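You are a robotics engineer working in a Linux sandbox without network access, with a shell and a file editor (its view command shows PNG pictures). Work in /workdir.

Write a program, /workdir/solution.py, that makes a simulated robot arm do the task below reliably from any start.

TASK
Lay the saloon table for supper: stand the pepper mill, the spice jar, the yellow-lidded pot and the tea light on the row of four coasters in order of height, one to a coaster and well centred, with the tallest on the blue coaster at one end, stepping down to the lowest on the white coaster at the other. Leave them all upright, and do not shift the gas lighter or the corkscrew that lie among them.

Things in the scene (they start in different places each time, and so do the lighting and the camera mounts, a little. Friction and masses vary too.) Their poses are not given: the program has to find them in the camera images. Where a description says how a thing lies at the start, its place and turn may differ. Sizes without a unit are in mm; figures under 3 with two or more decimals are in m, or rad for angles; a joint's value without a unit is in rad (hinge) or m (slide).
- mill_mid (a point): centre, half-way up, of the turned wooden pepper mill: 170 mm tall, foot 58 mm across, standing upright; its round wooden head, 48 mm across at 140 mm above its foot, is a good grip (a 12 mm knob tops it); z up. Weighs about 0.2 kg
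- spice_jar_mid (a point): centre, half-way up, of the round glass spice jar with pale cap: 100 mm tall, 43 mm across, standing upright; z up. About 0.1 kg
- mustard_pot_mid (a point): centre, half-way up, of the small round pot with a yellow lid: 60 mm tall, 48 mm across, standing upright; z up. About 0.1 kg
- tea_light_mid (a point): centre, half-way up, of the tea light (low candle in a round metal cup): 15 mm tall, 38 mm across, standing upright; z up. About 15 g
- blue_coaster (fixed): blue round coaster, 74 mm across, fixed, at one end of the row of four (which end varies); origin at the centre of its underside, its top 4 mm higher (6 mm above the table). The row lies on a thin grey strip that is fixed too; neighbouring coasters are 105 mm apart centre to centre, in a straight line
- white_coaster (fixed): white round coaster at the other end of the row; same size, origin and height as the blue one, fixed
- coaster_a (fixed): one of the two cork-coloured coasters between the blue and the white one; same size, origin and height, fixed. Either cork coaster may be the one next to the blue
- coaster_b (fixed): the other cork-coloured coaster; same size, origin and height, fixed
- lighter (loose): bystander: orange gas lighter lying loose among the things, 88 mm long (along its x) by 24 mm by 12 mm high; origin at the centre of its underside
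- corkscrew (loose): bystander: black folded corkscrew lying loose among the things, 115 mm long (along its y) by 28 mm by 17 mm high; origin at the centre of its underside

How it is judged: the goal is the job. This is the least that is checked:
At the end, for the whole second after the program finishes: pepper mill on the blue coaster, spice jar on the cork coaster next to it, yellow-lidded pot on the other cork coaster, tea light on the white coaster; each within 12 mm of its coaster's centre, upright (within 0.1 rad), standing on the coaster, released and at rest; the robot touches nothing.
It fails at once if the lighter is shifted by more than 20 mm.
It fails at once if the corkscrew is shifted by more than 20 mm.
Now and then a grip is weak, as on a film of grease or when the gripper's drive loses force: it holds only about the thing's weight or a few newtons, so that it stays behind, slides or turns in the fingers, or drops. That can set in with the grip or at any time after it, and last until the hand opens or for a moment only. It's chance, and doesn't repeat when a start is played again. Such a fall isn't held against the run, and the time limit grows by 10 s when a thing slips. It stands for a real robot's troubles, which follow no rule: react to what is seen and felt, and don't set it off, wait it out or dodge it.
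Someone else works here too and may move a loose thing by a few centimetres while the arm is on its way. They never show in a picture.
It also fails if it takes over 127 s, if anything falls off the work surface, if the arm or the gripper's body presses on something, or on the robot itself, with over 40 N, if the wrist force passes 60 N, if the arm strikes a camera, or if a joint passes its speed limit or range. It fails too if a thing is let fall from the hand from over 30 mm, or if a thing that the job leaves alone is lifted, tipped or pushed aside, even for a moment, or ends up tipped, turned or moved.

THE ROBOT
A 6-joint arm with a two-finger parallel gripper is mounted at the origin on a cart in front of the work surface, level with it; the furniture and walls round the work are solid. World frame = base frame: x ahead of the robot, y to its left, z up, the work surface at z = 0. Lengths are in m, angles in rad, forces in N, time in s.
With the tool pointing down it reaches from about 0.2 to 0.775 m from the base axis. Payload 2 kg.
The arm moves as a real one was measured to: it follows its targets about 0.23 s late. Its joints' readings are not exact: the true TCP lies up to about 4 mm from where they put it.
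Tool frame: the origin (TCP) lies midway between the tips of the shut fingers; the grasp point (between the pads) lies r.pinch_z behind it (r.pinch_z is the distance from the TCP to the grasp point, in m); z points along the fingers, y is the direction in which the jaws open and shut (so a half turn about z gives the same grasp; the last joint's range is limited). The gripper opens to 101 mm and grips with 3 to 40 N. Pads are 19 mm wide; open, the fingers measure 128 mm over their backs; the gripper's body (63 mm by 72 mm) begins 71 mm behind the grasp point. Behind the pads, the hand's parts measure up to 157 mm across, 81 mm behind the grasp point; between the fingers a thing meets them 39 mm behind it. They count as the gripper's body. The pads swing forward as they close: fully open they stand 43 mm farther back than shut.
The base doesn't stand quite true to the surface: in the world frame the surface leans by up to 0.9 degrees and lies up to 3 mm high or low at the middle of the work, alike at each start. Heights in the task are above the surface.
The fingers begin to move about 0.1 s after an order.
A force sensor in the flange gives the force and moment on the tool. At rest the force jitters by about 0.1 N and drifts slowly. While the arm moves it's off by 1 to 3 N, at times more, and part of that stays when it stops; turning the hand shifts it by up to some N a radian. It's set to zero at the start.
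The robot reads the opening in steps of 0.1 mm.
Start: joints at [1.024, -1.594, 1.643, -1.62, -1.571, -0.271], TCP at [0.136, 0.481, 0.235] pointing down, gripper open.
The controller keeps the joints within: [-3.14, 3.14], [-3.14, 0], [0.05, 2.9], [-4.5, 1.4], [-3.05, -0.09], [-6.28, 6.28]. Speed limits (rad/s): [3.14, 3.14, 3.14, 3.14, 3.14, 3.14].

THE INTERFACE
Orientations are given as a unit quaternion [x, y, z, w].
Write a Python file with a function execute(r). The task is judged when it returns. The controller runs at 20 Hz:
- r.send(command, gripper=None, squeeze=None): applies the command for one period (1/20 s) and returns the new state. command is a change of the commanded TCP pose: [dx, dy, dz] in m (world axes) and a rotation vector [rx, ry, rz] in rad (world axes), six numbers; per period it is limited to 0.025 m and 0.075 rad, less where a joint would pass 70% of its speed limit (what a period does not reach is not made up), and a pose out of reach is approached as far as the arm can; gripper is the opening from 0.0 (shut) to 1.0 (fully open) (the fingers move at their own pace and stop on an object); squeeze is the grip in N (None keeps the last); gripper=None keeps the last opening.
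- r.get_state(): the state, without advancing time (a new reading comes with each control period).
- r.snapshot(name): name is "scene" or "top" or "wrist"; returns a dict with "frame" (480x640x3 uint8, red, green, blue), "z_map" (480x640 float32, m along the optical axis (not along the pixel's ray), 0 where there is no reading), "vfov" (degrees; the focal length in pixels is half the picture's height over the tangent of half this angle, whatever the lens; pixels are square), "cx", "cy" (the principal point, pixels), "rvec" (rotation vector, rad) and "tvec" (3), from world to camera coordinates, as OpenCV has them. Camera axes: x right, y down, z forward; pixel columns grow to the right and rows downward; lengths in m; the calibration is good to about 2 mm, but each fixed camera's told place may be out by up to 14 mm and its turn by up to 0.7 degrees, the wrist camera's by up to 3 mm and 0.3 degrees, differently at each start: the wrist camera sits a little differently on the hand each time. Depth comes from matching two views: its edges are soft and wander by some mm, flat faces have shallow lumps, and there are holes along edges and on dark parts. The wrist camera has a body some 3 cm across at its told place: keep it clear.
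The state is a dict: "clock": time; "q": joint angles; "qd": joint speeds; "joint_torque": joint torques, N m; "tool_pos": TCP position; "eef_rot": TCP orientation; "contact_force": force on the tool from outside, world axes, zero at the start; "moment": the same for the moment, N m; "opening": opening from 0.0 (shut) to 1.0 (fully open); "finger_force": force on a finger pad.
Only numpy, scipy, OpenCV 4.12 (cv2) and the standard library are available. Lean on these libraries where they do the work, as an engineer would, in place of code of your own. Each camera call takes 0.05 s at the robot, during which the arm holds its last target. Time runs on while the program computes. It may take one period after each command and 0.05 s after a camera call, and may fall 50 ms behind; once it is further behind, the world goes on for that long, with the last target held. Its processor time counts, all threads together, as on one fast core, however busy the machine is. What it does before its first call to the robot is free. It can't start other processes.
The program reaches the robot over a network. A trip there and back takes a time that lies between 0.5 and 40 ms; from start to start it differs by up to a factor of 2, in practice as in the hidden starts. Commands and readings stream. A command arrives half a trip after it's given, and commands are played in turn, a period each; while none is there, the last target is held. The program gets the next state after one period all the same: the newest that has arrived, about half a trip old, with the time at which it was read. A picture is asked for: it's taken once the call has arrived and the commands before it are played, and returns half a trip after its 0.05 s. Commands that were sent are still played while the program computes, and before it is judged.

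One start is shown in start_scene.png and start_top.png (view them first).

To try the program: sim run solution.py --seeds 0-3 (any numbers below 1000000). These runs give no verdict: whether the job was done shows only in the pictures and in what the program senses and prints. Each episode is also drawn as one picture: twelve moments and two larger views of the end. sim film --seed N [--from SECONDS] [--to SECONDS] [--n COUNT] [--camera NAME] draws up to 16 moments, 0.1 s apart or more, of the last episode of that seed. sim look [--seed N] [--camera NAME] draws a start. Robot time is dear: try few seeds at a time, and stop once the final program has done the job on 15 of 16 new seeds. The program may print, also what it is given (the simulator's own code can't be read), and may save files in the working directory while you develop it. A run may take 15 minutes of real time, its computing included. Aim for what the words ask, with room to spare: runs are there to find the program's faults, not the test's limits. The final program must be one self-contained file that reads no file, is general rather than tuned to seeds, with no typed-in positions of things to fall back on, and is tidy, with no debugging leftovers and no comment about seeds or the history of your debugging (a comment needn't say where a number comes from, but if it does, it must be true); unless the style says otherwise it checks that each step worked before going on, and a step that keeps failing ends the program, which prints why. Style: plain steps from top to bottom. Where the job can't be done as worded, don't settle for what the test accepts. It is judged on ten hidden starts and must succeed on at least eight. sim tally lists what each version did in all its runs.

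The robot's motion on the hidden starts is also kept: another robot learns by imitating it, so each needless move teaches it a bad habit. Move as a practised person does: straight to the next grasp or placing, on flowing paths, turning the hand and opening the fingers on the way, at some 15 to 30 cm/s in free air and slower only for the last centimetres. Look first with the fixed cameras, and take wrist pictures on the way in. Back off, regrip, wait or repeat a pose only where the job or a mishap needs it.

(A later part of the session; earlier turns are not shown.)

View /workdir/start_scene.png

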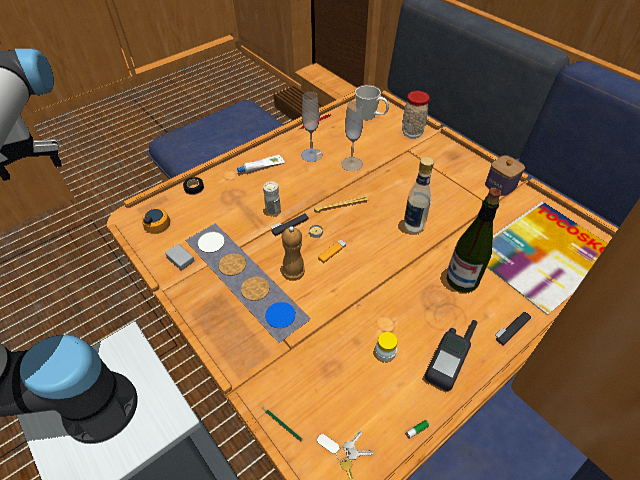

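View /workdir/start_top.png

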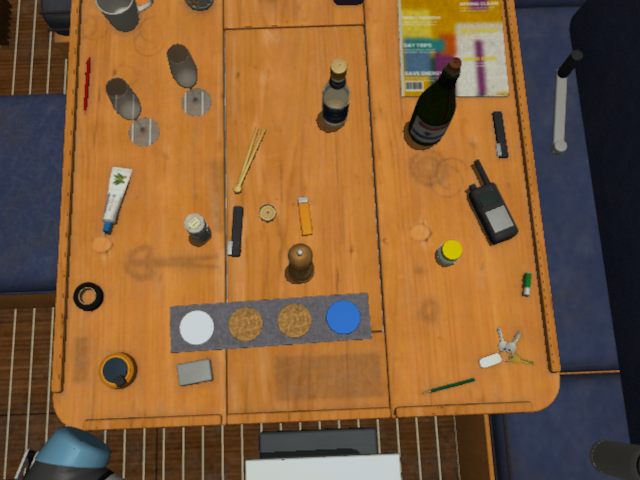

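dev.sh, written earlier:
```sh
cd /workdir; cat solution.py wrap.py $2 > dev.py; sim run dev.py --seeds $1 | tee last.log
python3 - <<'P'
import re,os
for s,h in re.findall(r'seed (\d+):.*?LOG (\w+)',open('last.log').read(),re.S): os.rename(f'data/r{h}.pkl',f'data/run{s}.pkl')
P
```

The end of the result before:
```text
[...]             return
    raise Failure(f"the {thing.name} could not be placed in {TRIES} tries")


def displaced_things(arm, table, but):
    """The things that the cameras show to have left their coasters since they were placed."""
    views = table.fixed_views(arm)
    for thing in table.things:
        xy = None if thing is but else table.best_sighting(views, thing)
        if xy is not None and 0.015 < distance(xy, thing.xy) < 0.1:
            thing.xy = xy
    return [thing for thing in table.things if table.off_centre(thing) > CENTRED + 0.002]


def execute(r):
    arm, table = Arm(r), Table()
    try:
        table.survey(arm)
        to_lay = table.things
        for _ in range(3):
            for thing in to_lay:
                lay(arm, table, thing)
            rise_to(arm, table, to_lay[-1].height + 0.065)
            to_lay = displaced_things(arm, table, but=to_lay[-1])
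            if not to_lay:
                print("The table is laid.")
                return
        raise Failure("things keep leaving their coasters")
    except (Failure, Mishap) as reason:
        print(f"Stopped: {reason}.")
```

```bash
cd /workdir; sim tally | tail -40; python3 - <<'E'
import cv2,numpy as np,glob
for name,seeds in (('a',range(2000,2004)),('b',range(2004,2008)),('c',range(2008,2012)),('d',range(2012,2016))):
    rows=[]
    for s in seeds:
        f=sorted(glob.glob(f'pics/film_*_{s}.png'))[-1]
        im=cv2.imread(f)[675:]
        cv2.putText(im,str(s),(10,60),0,1,(0,255,0),2)
        rows.append(im)
    cv2.imwrite(f'/tmp/m_{name}.png',np.vstack(rows))
E
```

View /tmp/m_a.png

```text
versions 1-3: 15 runs
version 4, dev.py: 2 runs, on seeds 0-1; peak wrist force 6 N, highest fall 0 mm, largest shift of a thing to be left alone 0 mm
version 5, dev.py: 4 runs, on seeds 0-3; peak wrist force 6 N, highest fall 0 mm, largest shift of a thing to be left alone 0 mm
version 6, dev.py: 8 runs, on seeds 4-11; peak wrist force 16 N, highest fall 0 mm, largest shift of a thing to be left alone 0 mm
version 7, dev.py: 8 runs, on seeds 12-19; peak wrist force 22 N, highest fall 0 mm, largest shift of a thing to be left alone 0 mm
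version 8, dev.py: 6 runs, on seeds 20-25; peak wrist force 44 N, highest fall 14 mm, largest shift of a thing to be left alone 11 mm
version 9, dev.py: 4 runs, on seeds 26-29; peak wrist force 7 N, highest fall 16 mm, largest shift of a thing to be left alone 0 mm
version 10, dev.py: 6 runs, on seeds 30-35; peak wrist force 13 N, highest fall 0 mm, largest shift of a thing to be left alone 0 mm
version 11, dev.py: 2 runs, on seeds 36-37; peak wrist force 4 N, highest fall 0 mm, largest shift of a thing to be left alone 0 mm
version 12, dev.py: 2 runs, on seeds 36-37; peak wrist force 4 N, highest fall 0 mm, largest shift of a thing to be left alone 0 mm
version 13, solution.py: 8 runs, on seeds 1000-1007; peak wrist force 4 N, highest fall 0 mm, largest shift of a thing to be left alone 0 mm
version 14, dev.py: 2 runs, on seeds 1002,1004; peak wrist force 5 N, highest fall 0 mm, largest shift of a thing to be left alone 0 mm
version 15, solution.py as it stands: 17 runs, on seeds 1004,2000-2015; peak wrist force 5 N, highest fall 0 mm, largest shift of a thing to be left alone 0 mm
```

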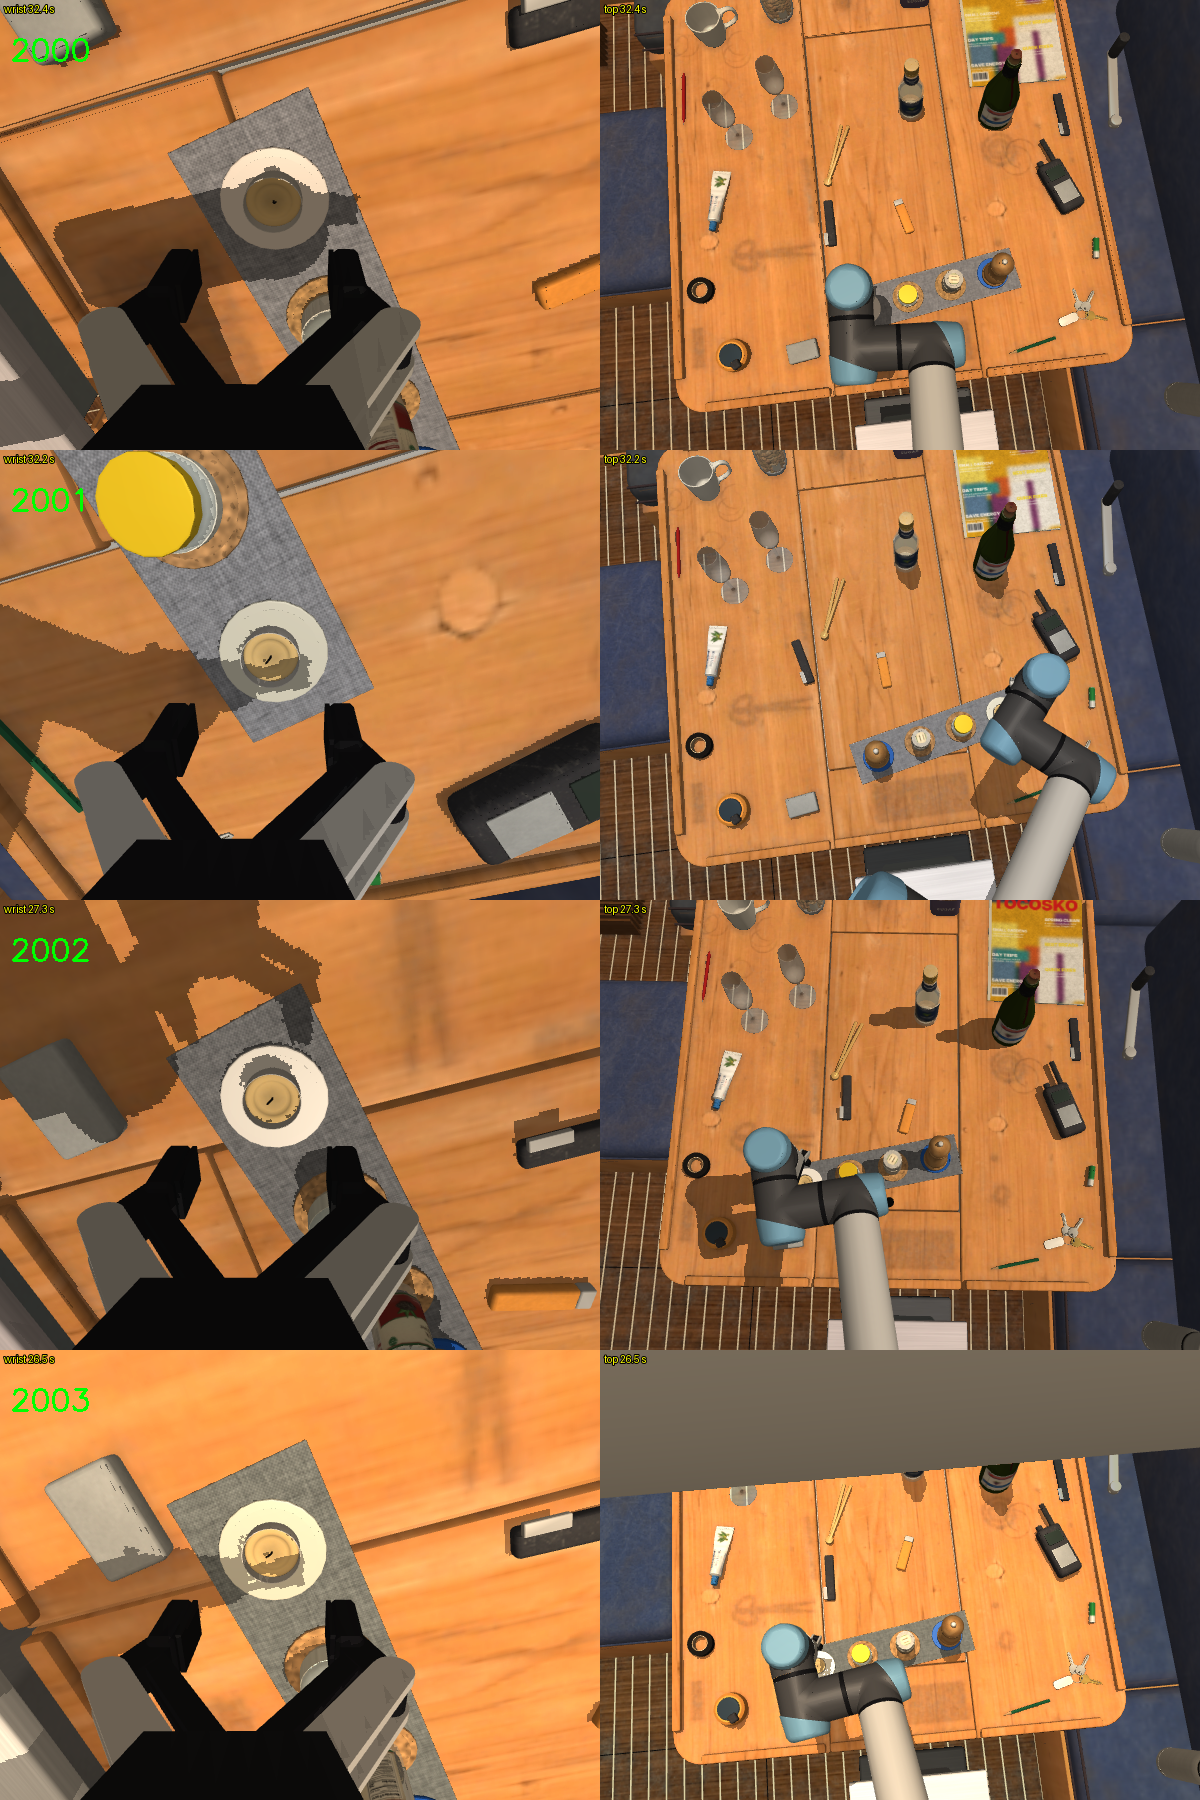

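View /tmp/m_b.png

View /tmp/m_c.png

View /tmp/m_d.png

```bash
cd /workdir; sed -n 312,583p solution.py; ls; cat fin2.log | head -70
```

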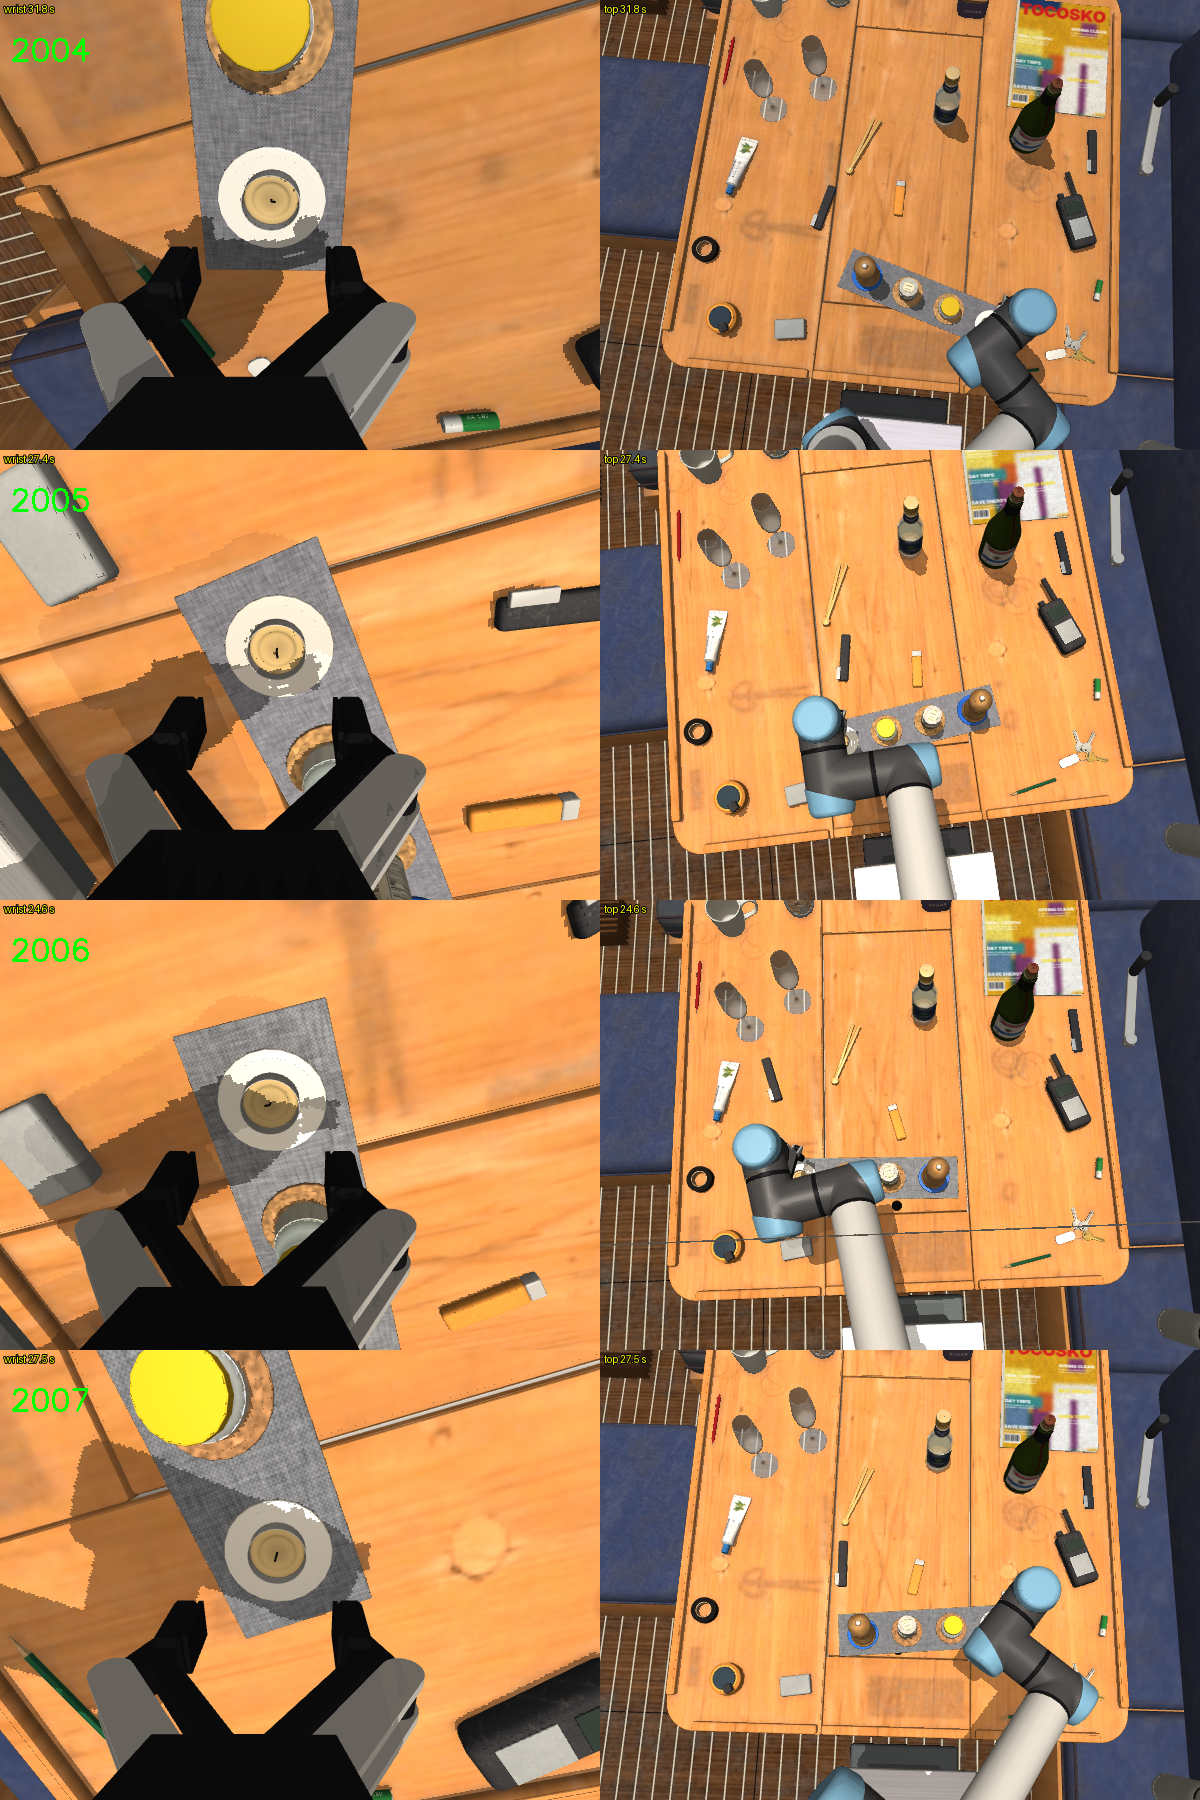

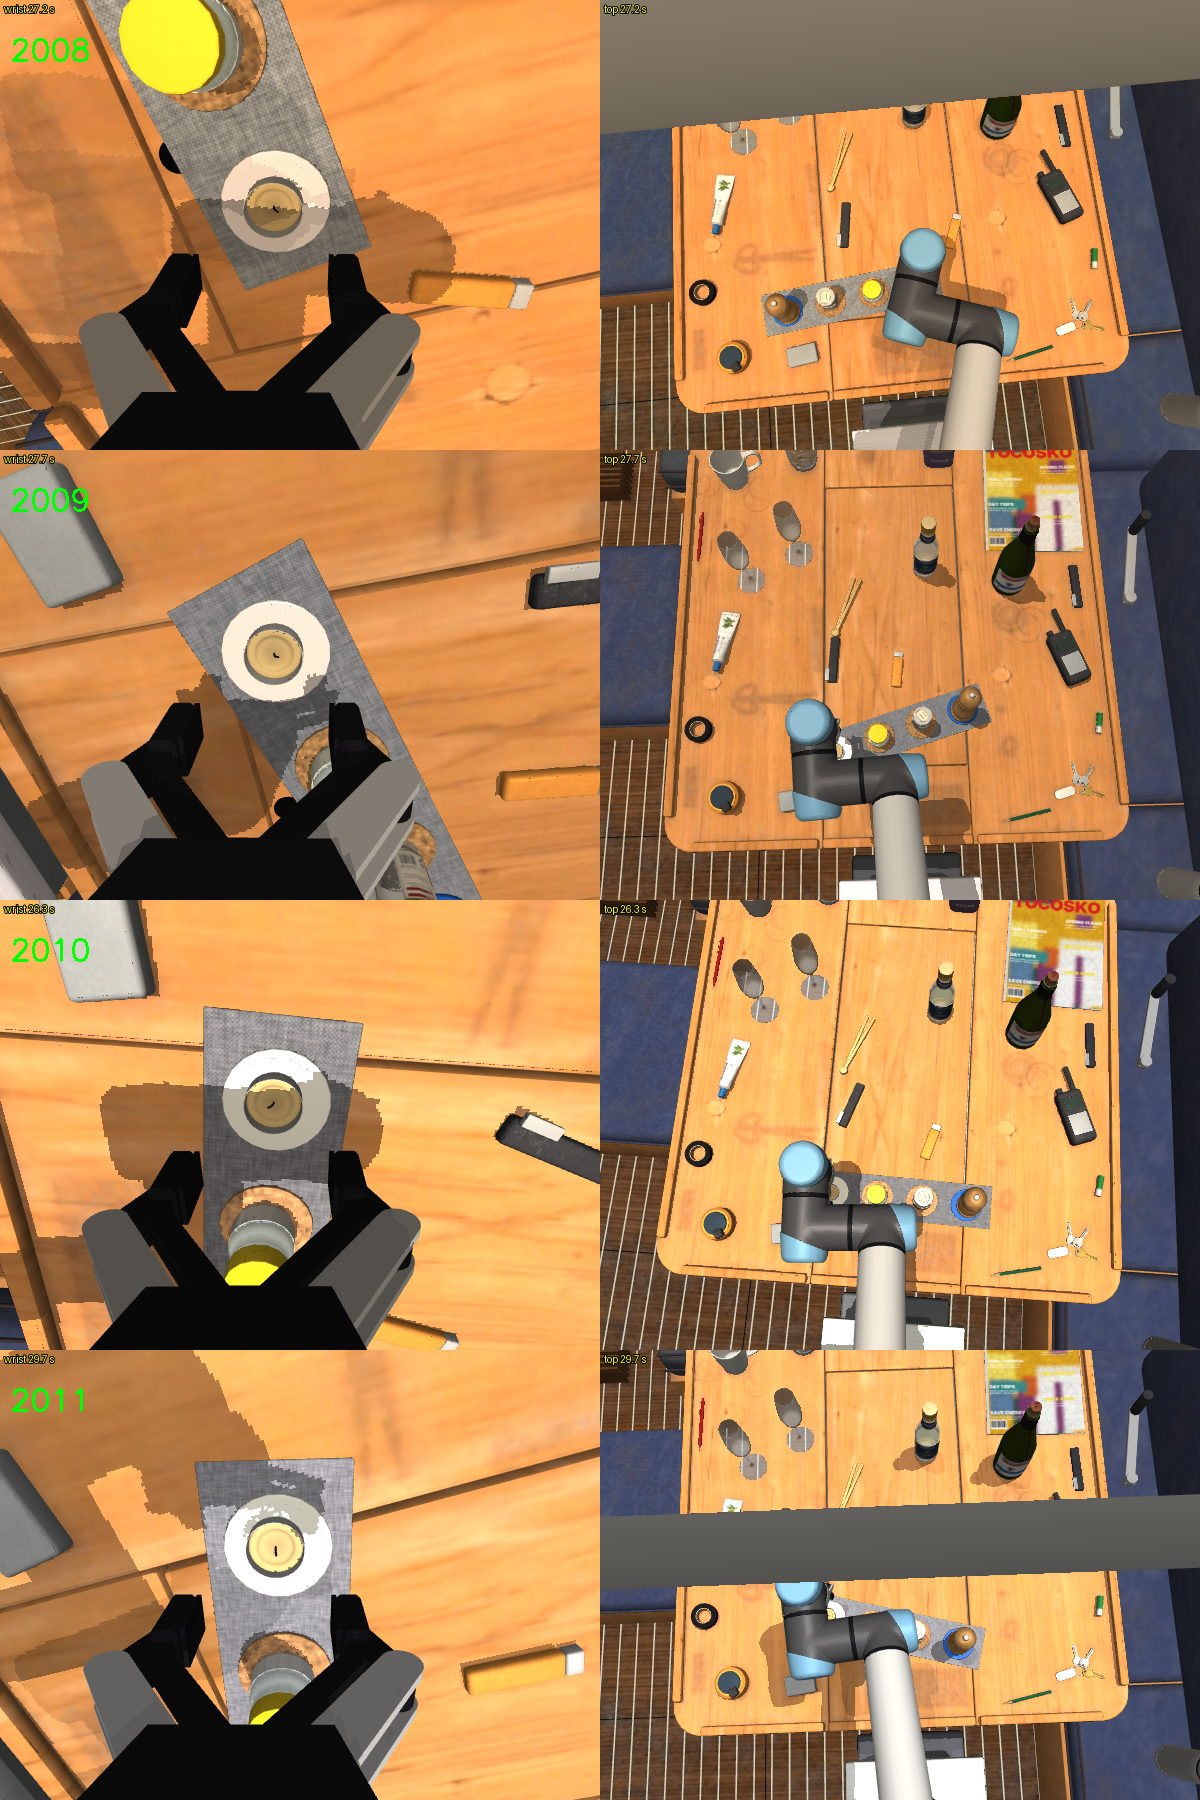

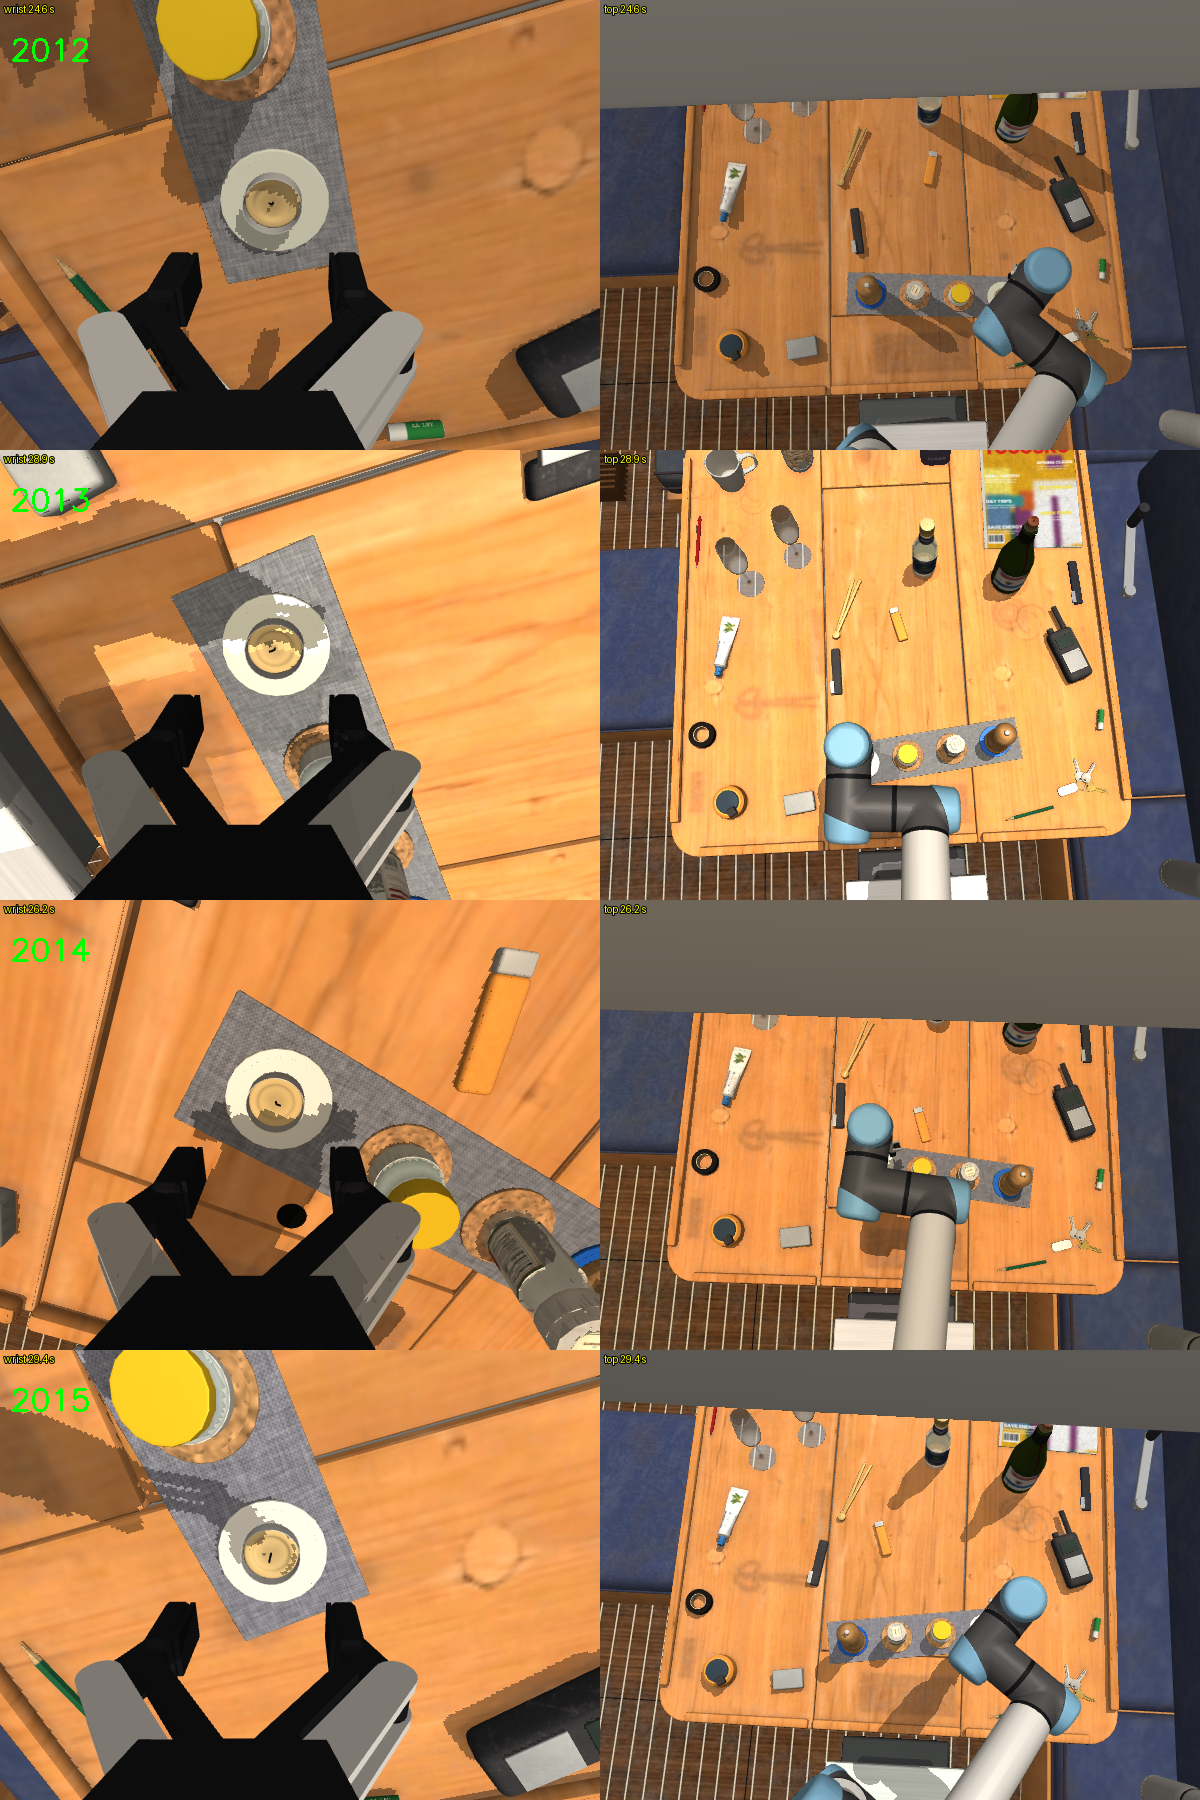

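```text
        return best

    def add_clutter(self, p, eye, blur):
        """Keep the points that belong neither to the row nor to one of the four things."""
        p = p[(distance(p[:, None, :2], self.row).min(1) > COASTER_RADIUS + 0.01) | (p[:, 2] > LOW)]
        for thing in self.things:
            if thing.xy is not None:
                # Soft edges leave stray points all along the lines of sight that graze a thing.
                ray = p - eye
                first = (thing.base + thing.height + blur - eye[2]) / ray[:, 2]
                nearest = ray[:, :2] @ (thing.xy - eye[:2]) / (ray[:, :2] ** 2).sum(1)
                along = np.clip(nearest, first, 1)
                gap = distance(eye[:2] + along[:, None] * ray[:, :2], thing.xy)
                p = p[(gap > thing.radius + blur) | (first > 1)]
        self.clutter = highest_per_cell(np.r_[self.clutter, p], 0.008)

    def look(self, arm, wanted=None, held=None, within=0.06):
        """Take a wrist picture and bring the map up to date.

        Returns the view, and whether it shows the wanted thing upright near its last known place.
        """
        view = View(arm.wrist_picture(), self.row)
        self.lean, self.origin = view.lean, view.origin
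        self.refine_row(view)
        for thing in self.things:
            if thing not in (wanted, held) and thing.xy is not None:
                if view.height_towards(np.r_[thing.xy, thing.height])[0] < thing.height + 0.02:
                    self.locate(view, thing, thing.base, 0.05)
        found = wanted is not None and any(self.locate(view, wanted, base, within)
                                           for base in (wanted.base, COASTER_TOP - wanted.base))
        if held is None and arm.position_in(view)[2] > 2 * LOW:
            self.refresh_low_clutter(view)
        return view, found

    def locate(self, view, thing, base, within):
        xy, score = find_nearby(view, thing, thing.xy, base, within)
        if score > thing.sure:
            thing.xy, thing.base = xy, self.ground(xy)
            self.forget_clutter_at(thing, 0.008)
        return score > thing.sure

    def ground(self, xy):
        return COASTER_TOP if distance(self.row, xy).min() < COASTER_RADIUS + 0.005 else 0.0

    def off_centre(self, thing):
        return distance(thing.xy, self.row[thing.coaster])

    def refine_row(self, view):
        """Move the whole map so that the row lies where the wrist camera sees it."""
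        patches = [Patch(view, xy, COASTER_RADIUS + 0.04, COASTER_TOP, 0.001) for xy in self.row]
        scores = [patch.coaster_score(index) if (patch.height < LOW).any() else 0 * patch.warmth
                  for index, patch in enumerate(patches)]
        found, support = map(np.array, zip(*map(Patch.peak, patches, scores)))
        # The row is fixed: once seen from close by, only a clear rim may move it far.
        leeway = np.where(self.row_seen_close & (support < 0.7), 0.011, 0.04)
        weight = support ** 2 * (support > 0.45) * (distance(found, self.row) < leeway)
        if weight.any():
            self.row_seen_close = True
        else:
            # No rim shows well enough alone, but together their visible arcs may fix the row.
            blue, support = patches[0].peak(np.maximum(scores, 0).sum(0))
            if support < 0.3 or distance(blue, self.row[0]) > leeway[0]:
                return
            found, weight = self.row + blue - self.row[0], np.ones(4)
        move = alignment(self.row, found, weight)
        self.row = move(self.row)
        self.clutter[:, :2] = move(self.clutter[:, :2])
        for thing in self.things:
            thing.xy = None if thing.xy is None else move(thing.xy)

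    def refresh_low_clutter(self, view):
        """The lighter and the corkscrew may have been moved: replace what the wrist can see anew."""
        clear = cv2.erode((view.height < LOW).astype(np.uint8), np.ones((7, 7))) > 0
        stale = (self.clutter[:, 2] < LOW) & (view.height_towards(self.clutter) < 0.004)
        self.clutter = self.clutter[~stale]
        self.add_clutter(view.points(4)[(clear & (view.height > 0.007))[::4, ::4]], view.eye, 0.012)

    def forget_clutter_at(self, thing, margin):
        """Points this close to a thing are the thing itself, mapped before it was recognised."""
        self.clutter = self.clutter[distance(self.clutter[:, :2], thing.xy) > thing.radius + margin]

    def obstacles(self, but):
        angle = np.linspace(0, 2 * np.pi, 16, endpoint=False)
        circle = np.c_[np.cos(angle), np.sin(angle)]
        rims = [np.c_[t.xy + t.radius * circle, np.full(16, t.base + t.height)]
                for t in self.things if t is not but and t.xy is not None]
        return np.concatenate([self.clutter, *rims])


# -------------------------------------------------------------------------------------- planning

def pad_retreat(width):
    """How far behind the TCP the fingertips are at an opening; they swing on 55 mm links."""
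    return 0.0549 - np.sqrt(0.055 ** 2 - (0.0032 + width / 2) ** 2)


def hand_shape(widest, narrowest):
    """The hand between two openings, as rounded boxes in its own frame.

    Each is: centre x and y, half sizes x and y, rounding, height of its underside above the TCP.
    """
    middle, low = (widest + narrowest) / 2, pad_retreat(narrowest)
    high = (low + pad_retreat(widest)) / 2
    return [(0, 0, 0.010, middle / 2 + 0.014, 0, low),           # fingers, nearly closed
            (0, 0, 0.010, widest / 2 + 0.014, 0, high),          # fingers, open
            (0, 0, 0.013, widest / 2 + 0.030, 0, high + 0.040),  # their links
            (0, 0, 0.036, 0.042, 0, 0.086),                      # gripper's body
            (0.060, -0.010, 0.040, 0.010, 0.018, 0.150),         # wrist camera and its bracket
            (0, 0, 0, 0, 0.060, 0.210)]                          # the arm's wrist


def gaps(poses, shape, points):
    """For each box: its level distance to each point at each pose, and its underside."""
    d = points[None, :, :2] - poses[:, None, :2]
    cos, sin = np.cos(poses[:, 3:4]), np.sin(poses[:, 3:4])
    x, y = cos * d[..., 0] + sin * d[..., 1], cos * d[..., 1] - sin * d[..., 0]
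    for cx, cy, half_x, half_y, rounding, underside in shape:
        gap = np.hypot(np.maximum(np.abs(x - cx) - half_x, 0), np.maximum(np.abs(y - cy) - half_y, 0))
        yield gap - rounding, underside


def clearance(poses, shape, points):
    """The hand's least level distance, at each pose, to the points that it does not pass over."""
    points = points[distance(points[:, :2], poses[0, :2]) < 0.2]
    return np.min([np.where(points[:, 2] + 0.01 > poses[:, 2:3] + underside, gap, 1).min(1, initial=1)
                   for gap, underside in gaps(poses, shape, points)], axis=0)


def roomy_pose(position, yaw_now, shape, points):
    """The pose at a position that leaves the hand room for the least turning."""
    turn = np.radians(np.arange(-180, 180, 5))
    poses = np.c_[np.tile(position, (len(turn), 1)), yaw_now + turn]
    cramped = np.maximum(0.028 - clearance(poses, shape, points), 0) / 0.01
    wound_up = np.maximum(np.abs(poses[:, 3] - np.pi / 2) - np.pi, 0)
    return poses[np.argmin(np.abs(turn) + cramped ** 2 + 10 * wound_up)]


def taut(z):
    """The line of a string pulled tight over a row of heights."""
    knots = [0]
    while knots[-1] < len(z) - 1:
        ahead = z[knots[-1] + 1:] - z[knots[-1]]
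        knots.append(knots[-1] + 1 + np.argmax(ahead / np.arange(1, len(ahead) + 1)))
    return np.interp(np.arange(len(z)), knots, z[knots])


def route(start, goal, leave, enter, shape, points, loaded=False):
    """Corner poses of a way up to height `leave`, across, and down from height `enter`.

    It bends round what is in the way, or arches over it if that is shorter. With a load, which
    might drop, it is more willing to go round than to go high or to pass over anything.
    """
    span = distance(start[:2], goal[:2])
    u = np.linspace(0, 1, int(span / 0.013) + 3)[:, None]
    direct = np.linspace(leave, enter, len(u))
    margin = np.minimum(0.010 + 0.15 * span * np.minimum(u, 1 - u), 0.025)
    points = points[distance(points[:, :2], (start[:2] + goal[:2]) / 2) < span / 2 + 0.2]
    points = points[points[:, 2] + 0.025 > min(leave, enter) + min(box[-1] for box in shape)]
    tops = points[:, 2] + np.where(points[:, 2] < LOW, 0.010, 0.022)

    side = np.array([start[1] - goal[1], goal[0] - start[0], 0, 0]) / max(span, 0.1)
    bends = (0, 0.04, -0.04, 0.09, -0.09, 0.15, -0.15, 0.22, -0.22)
    ways = [start + u * (goal - start) + 3 * u * (1 - u) * (early * (1 - u) + late * u) * side
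            for early in bends for late in bends if early * late >= 0]
    lengths = [length_of(way[:, :2]) for way in ways]
    lengths[0] -= 0.01  # no bending for a trifling gain
    climb_cost, skim_cost = (5.0, 0.5) if loaded else (1.0, 0.0)
    best, least = None, np.inf
    for length, way in sorted(zip(lengths, ways), key=lambda pair: pair[0]):
        if length >= least:
            break
        needed = np.max([np.where(gap < margin, tops - underside, -1).max(1, initial=-1)
                         for gap, underside in gaps(way, shape, points)], axis=0)
        way[:, 2] = taut(np.maximum(needed, direct))
        radius = np.hypot(way[1:-1, 0], way[1:-1, 1])
        out_of_reach = np.any((radius > REACH - 0.02) | (radius < 0.28))
        skimmed = span * np.mean(needed > direct - 0.012)
        cost = length + climb_cost * (way[:, 2] - direct).max() + skim_cost * skimmed + out_of_reach
        if cost < least:
            best, least = way, cost
    return np.vstack([start, best, goal])


class Path:
    """Corner poses rounded into a smooth, timed path that slows for bends and for its end."""
    STEP, ACCELERATION, IN_BENDS = 0.002, 0.7, 1.1  # m; m/s^2 along and across the path
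    METRES = np.array([1, 1, 1, 0.2])  # a radian of turning counts as 0.2 m

    def __init__(self, corners, rounding, top_speed, velocity):
        s = np.r_[0, np.cumsum(distance(corners[1:] * self.METRES, corners[:-1] * self.METRES) + 1e-9)]
        even = np.linspace(0, s[-1], int(s[-1] / self.STEP) + 3)
        poses = np.column_stack([np.interp(even, s, column) for column in corners.T])
        sigma = rounding / self.STEP
        pad = int(4 * sigma) + 2
        poses = np.pad(poses, ((pad, pad), (0, 0)), "reflect", reflect_type="odd")
        self.poses = gaussian_filter1d(poses, sigma, axis=0)[pad:-pad]

        steps = np.diff(self.poses * self.METRES, axis=0)
        ds = np.linalg.norm(steps, axis=1) + 1e-9
        heading = steps / ds[:, None]
        bend = np.r_[0, distance(heading[1:], heading[:-1]) / ds[1:], 0] + 1e-6
        self.left = np.r_[np.cumsum(ds[::-1])[::-1], 0]
        speed = np.minimum(np.sqrt(self.IN_BENDS / bend), 0.015 + 3.5 * self.left).clip(max=top_speed)
        speed[0], speed[-1] = max(heading[0] @ (velocity * self.METRES), 0), 0
        for i in range(len(ds)):
            speed[i + 1] = min(speed[i + 1], np.sqrt(speed[i] ** 2 + 2 * self.ACCELERATION * ds[i]))
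        for i in reversed(range(len(ds))):
            speed[i] = min(speed[i], np.sqrt(speed[i + 1] ** 2 + 2 * self.ACCELERATION * ds[i]))
        self.times = np.r_[0, np.cumsum(2 * ds / (speed[1:] + speed[:-1]))]
        self.velocities = np.vstack([heading * speed[:-1, None] / self.METRES, 0 * velocity])

    def at(self, time):
        """Pose, velocity and the length of path left."""
        pose, velocity = (np.array([np.interp(time, self.times, column) for column in table.T])
                          for table in (self.poses, self.velocities))
        return pose, velocity, np.interp(time, self.times, self.left)


# ---------------------------------------------------------------------------------------- moving

def orientation(pose):
    return Rotation.from_euler("xz", [np.pi, pose[3]])


class Arm:
    """Streams poses, in the world frame, to the robot."""
    LEAD = 0.10          # commands run this far ahead, to cancel most of the arm's sluggishness
    PICTURE_TIME = 0.08  # the target stands still for about this long during a picture

    def __init__(self, r):
        self.r = r
        self.state = r.get_state()
        self.sent_position = self.state["tool_pos"].copy()
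        self.sent_rotation = Rotation.from_quat(self.state["eef_rot"])
        forward = self.sent_rotation.apply([1, 0, 0])
        self.pose = np.r_[self.sent_position, np.arctan2(forward[1], forward[0])]
        self.velocity = np.zeros(4)
        self.path = None
        self.width = self.state["opening"] * FULL_OPENING
        self.squeeze, self.gripping = None, False
        self.force_zero = np.zeros(3)  # follows the force sensor's slow wandering
        self.calibrate_wrist_camera()

    def calibrate_wrist_camera(self):
        """Find how far the camera sits from its told place, by where it sees the open fingers."""
        shot = self.r.snapshot("wrist")
        world_to_camera = Rotation.from_rotvec(shot["rvec"])
        tool_to_camera = world_to_camera * self.sent_rotation
        tcp = world_to_camera.apply(self.sent_position) + shot["tvec"]
        v, u = np.nonzero((shot["z_map"] > 0) & (shot["z_map"] < 0.2))
        seen = np.c_[u, v, np.ones(len(u))] @ np.linalg.inv(lens_of(shot)).T * shot["z_map"][v, u, None]
        x, y, z = ((seen - tcp) @ tool_to_camera.as_matrix()).T
        fingers = [(side * y > 0.045) & (z > -0.07) & (x > 0.002) for side in (1, -1)]
        error = np.zeros(3)
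        if min(finger.sum() for finger in fingers) > 100:
            front, middle, tip = np.mean([(np.median(x[f]), np.median(y[f]), np.percentile(z[f], 98))
                                          for f in fingers], axis=0)
            error = np.clip([front - 0.0095, middle, tip + 0.043], -0.004, 0.004)
        self.camera_error = tool_to_camera.apply(error)
        self.tcp_in_camera = tcp + self.camera_error

    def position_in(self, view):
        """Where the TCP was, in the table frame, when a wrist picture was taken."""
        return view.eye + self.tcp_in_camera @ view.rot

    @property
    def opening(self):
        return self.state["opening"] * FULL_OPENING

    @property
    def firm(self):
        return self.state["finger_force"] > 0.7 * self.squeeze
data
dev.py
dev.sh
exp1.py
fault_blind.py
fault_drop.py
fin1.log
fin2.log
fin3.log
g.log
grab.py
last.log
ld.py
lg.py
o.png
old.py
per.py
pics
plt.py
pv.py
replay.py
scenes.png
solution.py
start_scene.png
start_top.png
t1.py
t10.py
t11.py
t12.py
t13.py
t2.py
t3.py
t4.py
t5.py
t6.py
t7.py
t8.py
t9.py
tops.png
traj.py
v.py
v2.py
v3.py
v4.py
wrap.py
seed 2000: ran (32.37 s, 0.21 s of it while the program computed)
  peaks (forces smoothed over 0.04 s; joint_speed as a share of its limit): {'wrist_N': 4.08, 'joint_speed': 0.27}; upsets: ['mill was moved 18 mm at 3.0 s']
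  printed:
    At 7.8 s the pepper mill stands 9 mm off centre.
    The pepper mill is on its coaster, 2 mm off centre.
    At 14.3 s the grip on the spice jar gave way.
    The spice jar is on its coaster, 0 mm off centre.
    The yellow-lidded pot is on its coaster, 1 mm off centre.
    The tea light is on its coaster, 1 mm off centre.
    The table is laid.
seed 2001: ran (32.17 s, 0.3 s of it while the program computed)
  peaks (forces smoothed over 0.04 s; joint_speed as a share of its limit): {'wrist_N': 3.89, 'joint_speed': 0.22}
  printed:
    The pepper mill is on its coaster, 1 mm off centre.
    The spice jar is on its coaster, 2 mm off centre.
    At 18.2 s the yellow-lidded pot is sliding in the fingers.
    The yellow-lidded pot is on its coaster, 2 mm off centre.
    The tea light is on its coaster, 2 mm off centre.
    The table is laid.
seed 2002: ran (27.3 s, 0.19 s of it while the program computed)
  peaks (forces smoothed over 0.04 s; joint_speed as a share of its limit): {'wrist_N': 4.19, 'joint_speed': 0.23}
  printed:
    The pepper mill is on its coaster, 2 mm off centre.
    The spice jar is on its coaster, 1 mm off centre.
    The yellow-lidded pot is on its coaster, 1 mm off centre.
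    The tea light is on its coaster, 1 mm off centre.
    The table is laid.
seed 2003: ran (26.52 s, 0.2 s of it while the program computed)
  peaks (forces smoothed over 0.04 s; joint_speed as a share of its limit): {'wrist_N': 3.82, 'joint_speed': 0.24}
  printed:
    The pepper mill is on its coaster, 1 mm off centre.
    The spice jar is on its coaster, 1 mm off centre.
    The yellow-lidded pot is on its coaster, 1 mm off centre.
    The tea light is on its coaster, 1 mm off centre.
    The table is laid.
seed 2004: ran (31.82 s, 0.19 s of it while the program computed)
  peaks (forces smoothed over 0.04 s; joint_speed as a share of its limit): {'wrist_N': 4.33, 'joint_speed': 0.24}; upsets: ['mill was moved 35 mm at 3.3 s']
  printed:
    At 6.1 s the pepper mill is sliding in the fingers.
    The pepper mill is on its coaster, 0 mm off centre.
    The spice jar is on its coaster, 1 mm off centre.
    The yellow-lidded pot is on its coaster, 2 mm off centre.
    The tea light is on its coaster, 1 mm off centre.
    The table is laid.
seed 2005: ran (27.37 s, 0.19 s of it while the program computed)
  peaks (forces smoothed over 0.04 s; joint_speed as a share of its limit): {'wrist_N': 3.76, 'joint_speed': 0.25}; upsets: ['mill was moved 27 mm at 4.0 s']
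  printed:
    The pepper mill is on its coaster, 2 mm off centre.
    The spice jar is on its coaster, 1 mm off centre.
    The yellow-lidded pot is on its coaster, 1 mm off centre.
    The tea light is on its coaster, 2 mm off centre.
    The table is laid.
seed 2006: ran (24.63 s, 0.19 s of it while the program computed)
  peaks (forces smoothed over 0.04 s; joint_speed as a share of its limit): {'wrist_N': 3.91, 'joint_speed': 0.22}; upsets: ['mill was moved 24 mm at 3.0 s']
  printed:
    The pepper mill is on its coaster, 1 mm off centre.
    The spice jar is on its coaster, 1 mm off centre.
    The yellow-lidded pot is on its coaster, 1 mm off centre.
    The tea light is on its coaster, 1 mm off centre.
    The table is laid.
seed 2007: ran (27.49 s, 0.19 s of it while the program computed)
  peaks (forces smoothed over 0.04 s; joint_speed as a share of its limit): {'wrist_N': 3.87, 'joint_speed': 0.22}; upsets: ['mill was moved 34 mm at 3.3 s']
  printed:
    The pepper mill is on its coaster, 0 mm off centre.
    The spice jar is on its coaster, 2 mm off centre.
    The yellow-lidded pot is on its coaster, 1 mm off centre.
    The tea light is on its coaster, 0 mm off centre.
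    The table is laid.
seed 2000 drawn, picture: /workdir/pics/film_76_2000.png
seed 2001 drawn, picture: /workdir/pics/film_76_2001.png
```

```bash
cd /workdir; mkdir -p scratch; mv data dev.py dev.sh exp1.py fault_*.py *.log grab.py ld.py lg.py o.png old.py per.py plt.py pv.py replay.py scenes.png t[0-9]*.py tops.png traj.py v.py v[2-4].py wrap.py scratch/; ls; grep -nE "print\(|open\(|seed|np\.(load|save)" solution.py; sim tally | tail -1
```

```text
pics
scratch
solution.py
start_scene.png
start_top.png
888:            print(f"At {arm.state['clock']:.1f} s {mishap}.")
891:            print(f"The {thing.name} is on its coaster, {table.off_centre(thing) * 1000:.0f} mm off centre.")
917:                print("The table is laid.")
921:        print(f"Stopped: {reason}.")
version 15, solution.py as it stands: 17 runs, on seeds 1004,2000-2015; peak wrist force 5 N, highest fall 0 mm, largest shift of a thing to be left alone 0 mm
```

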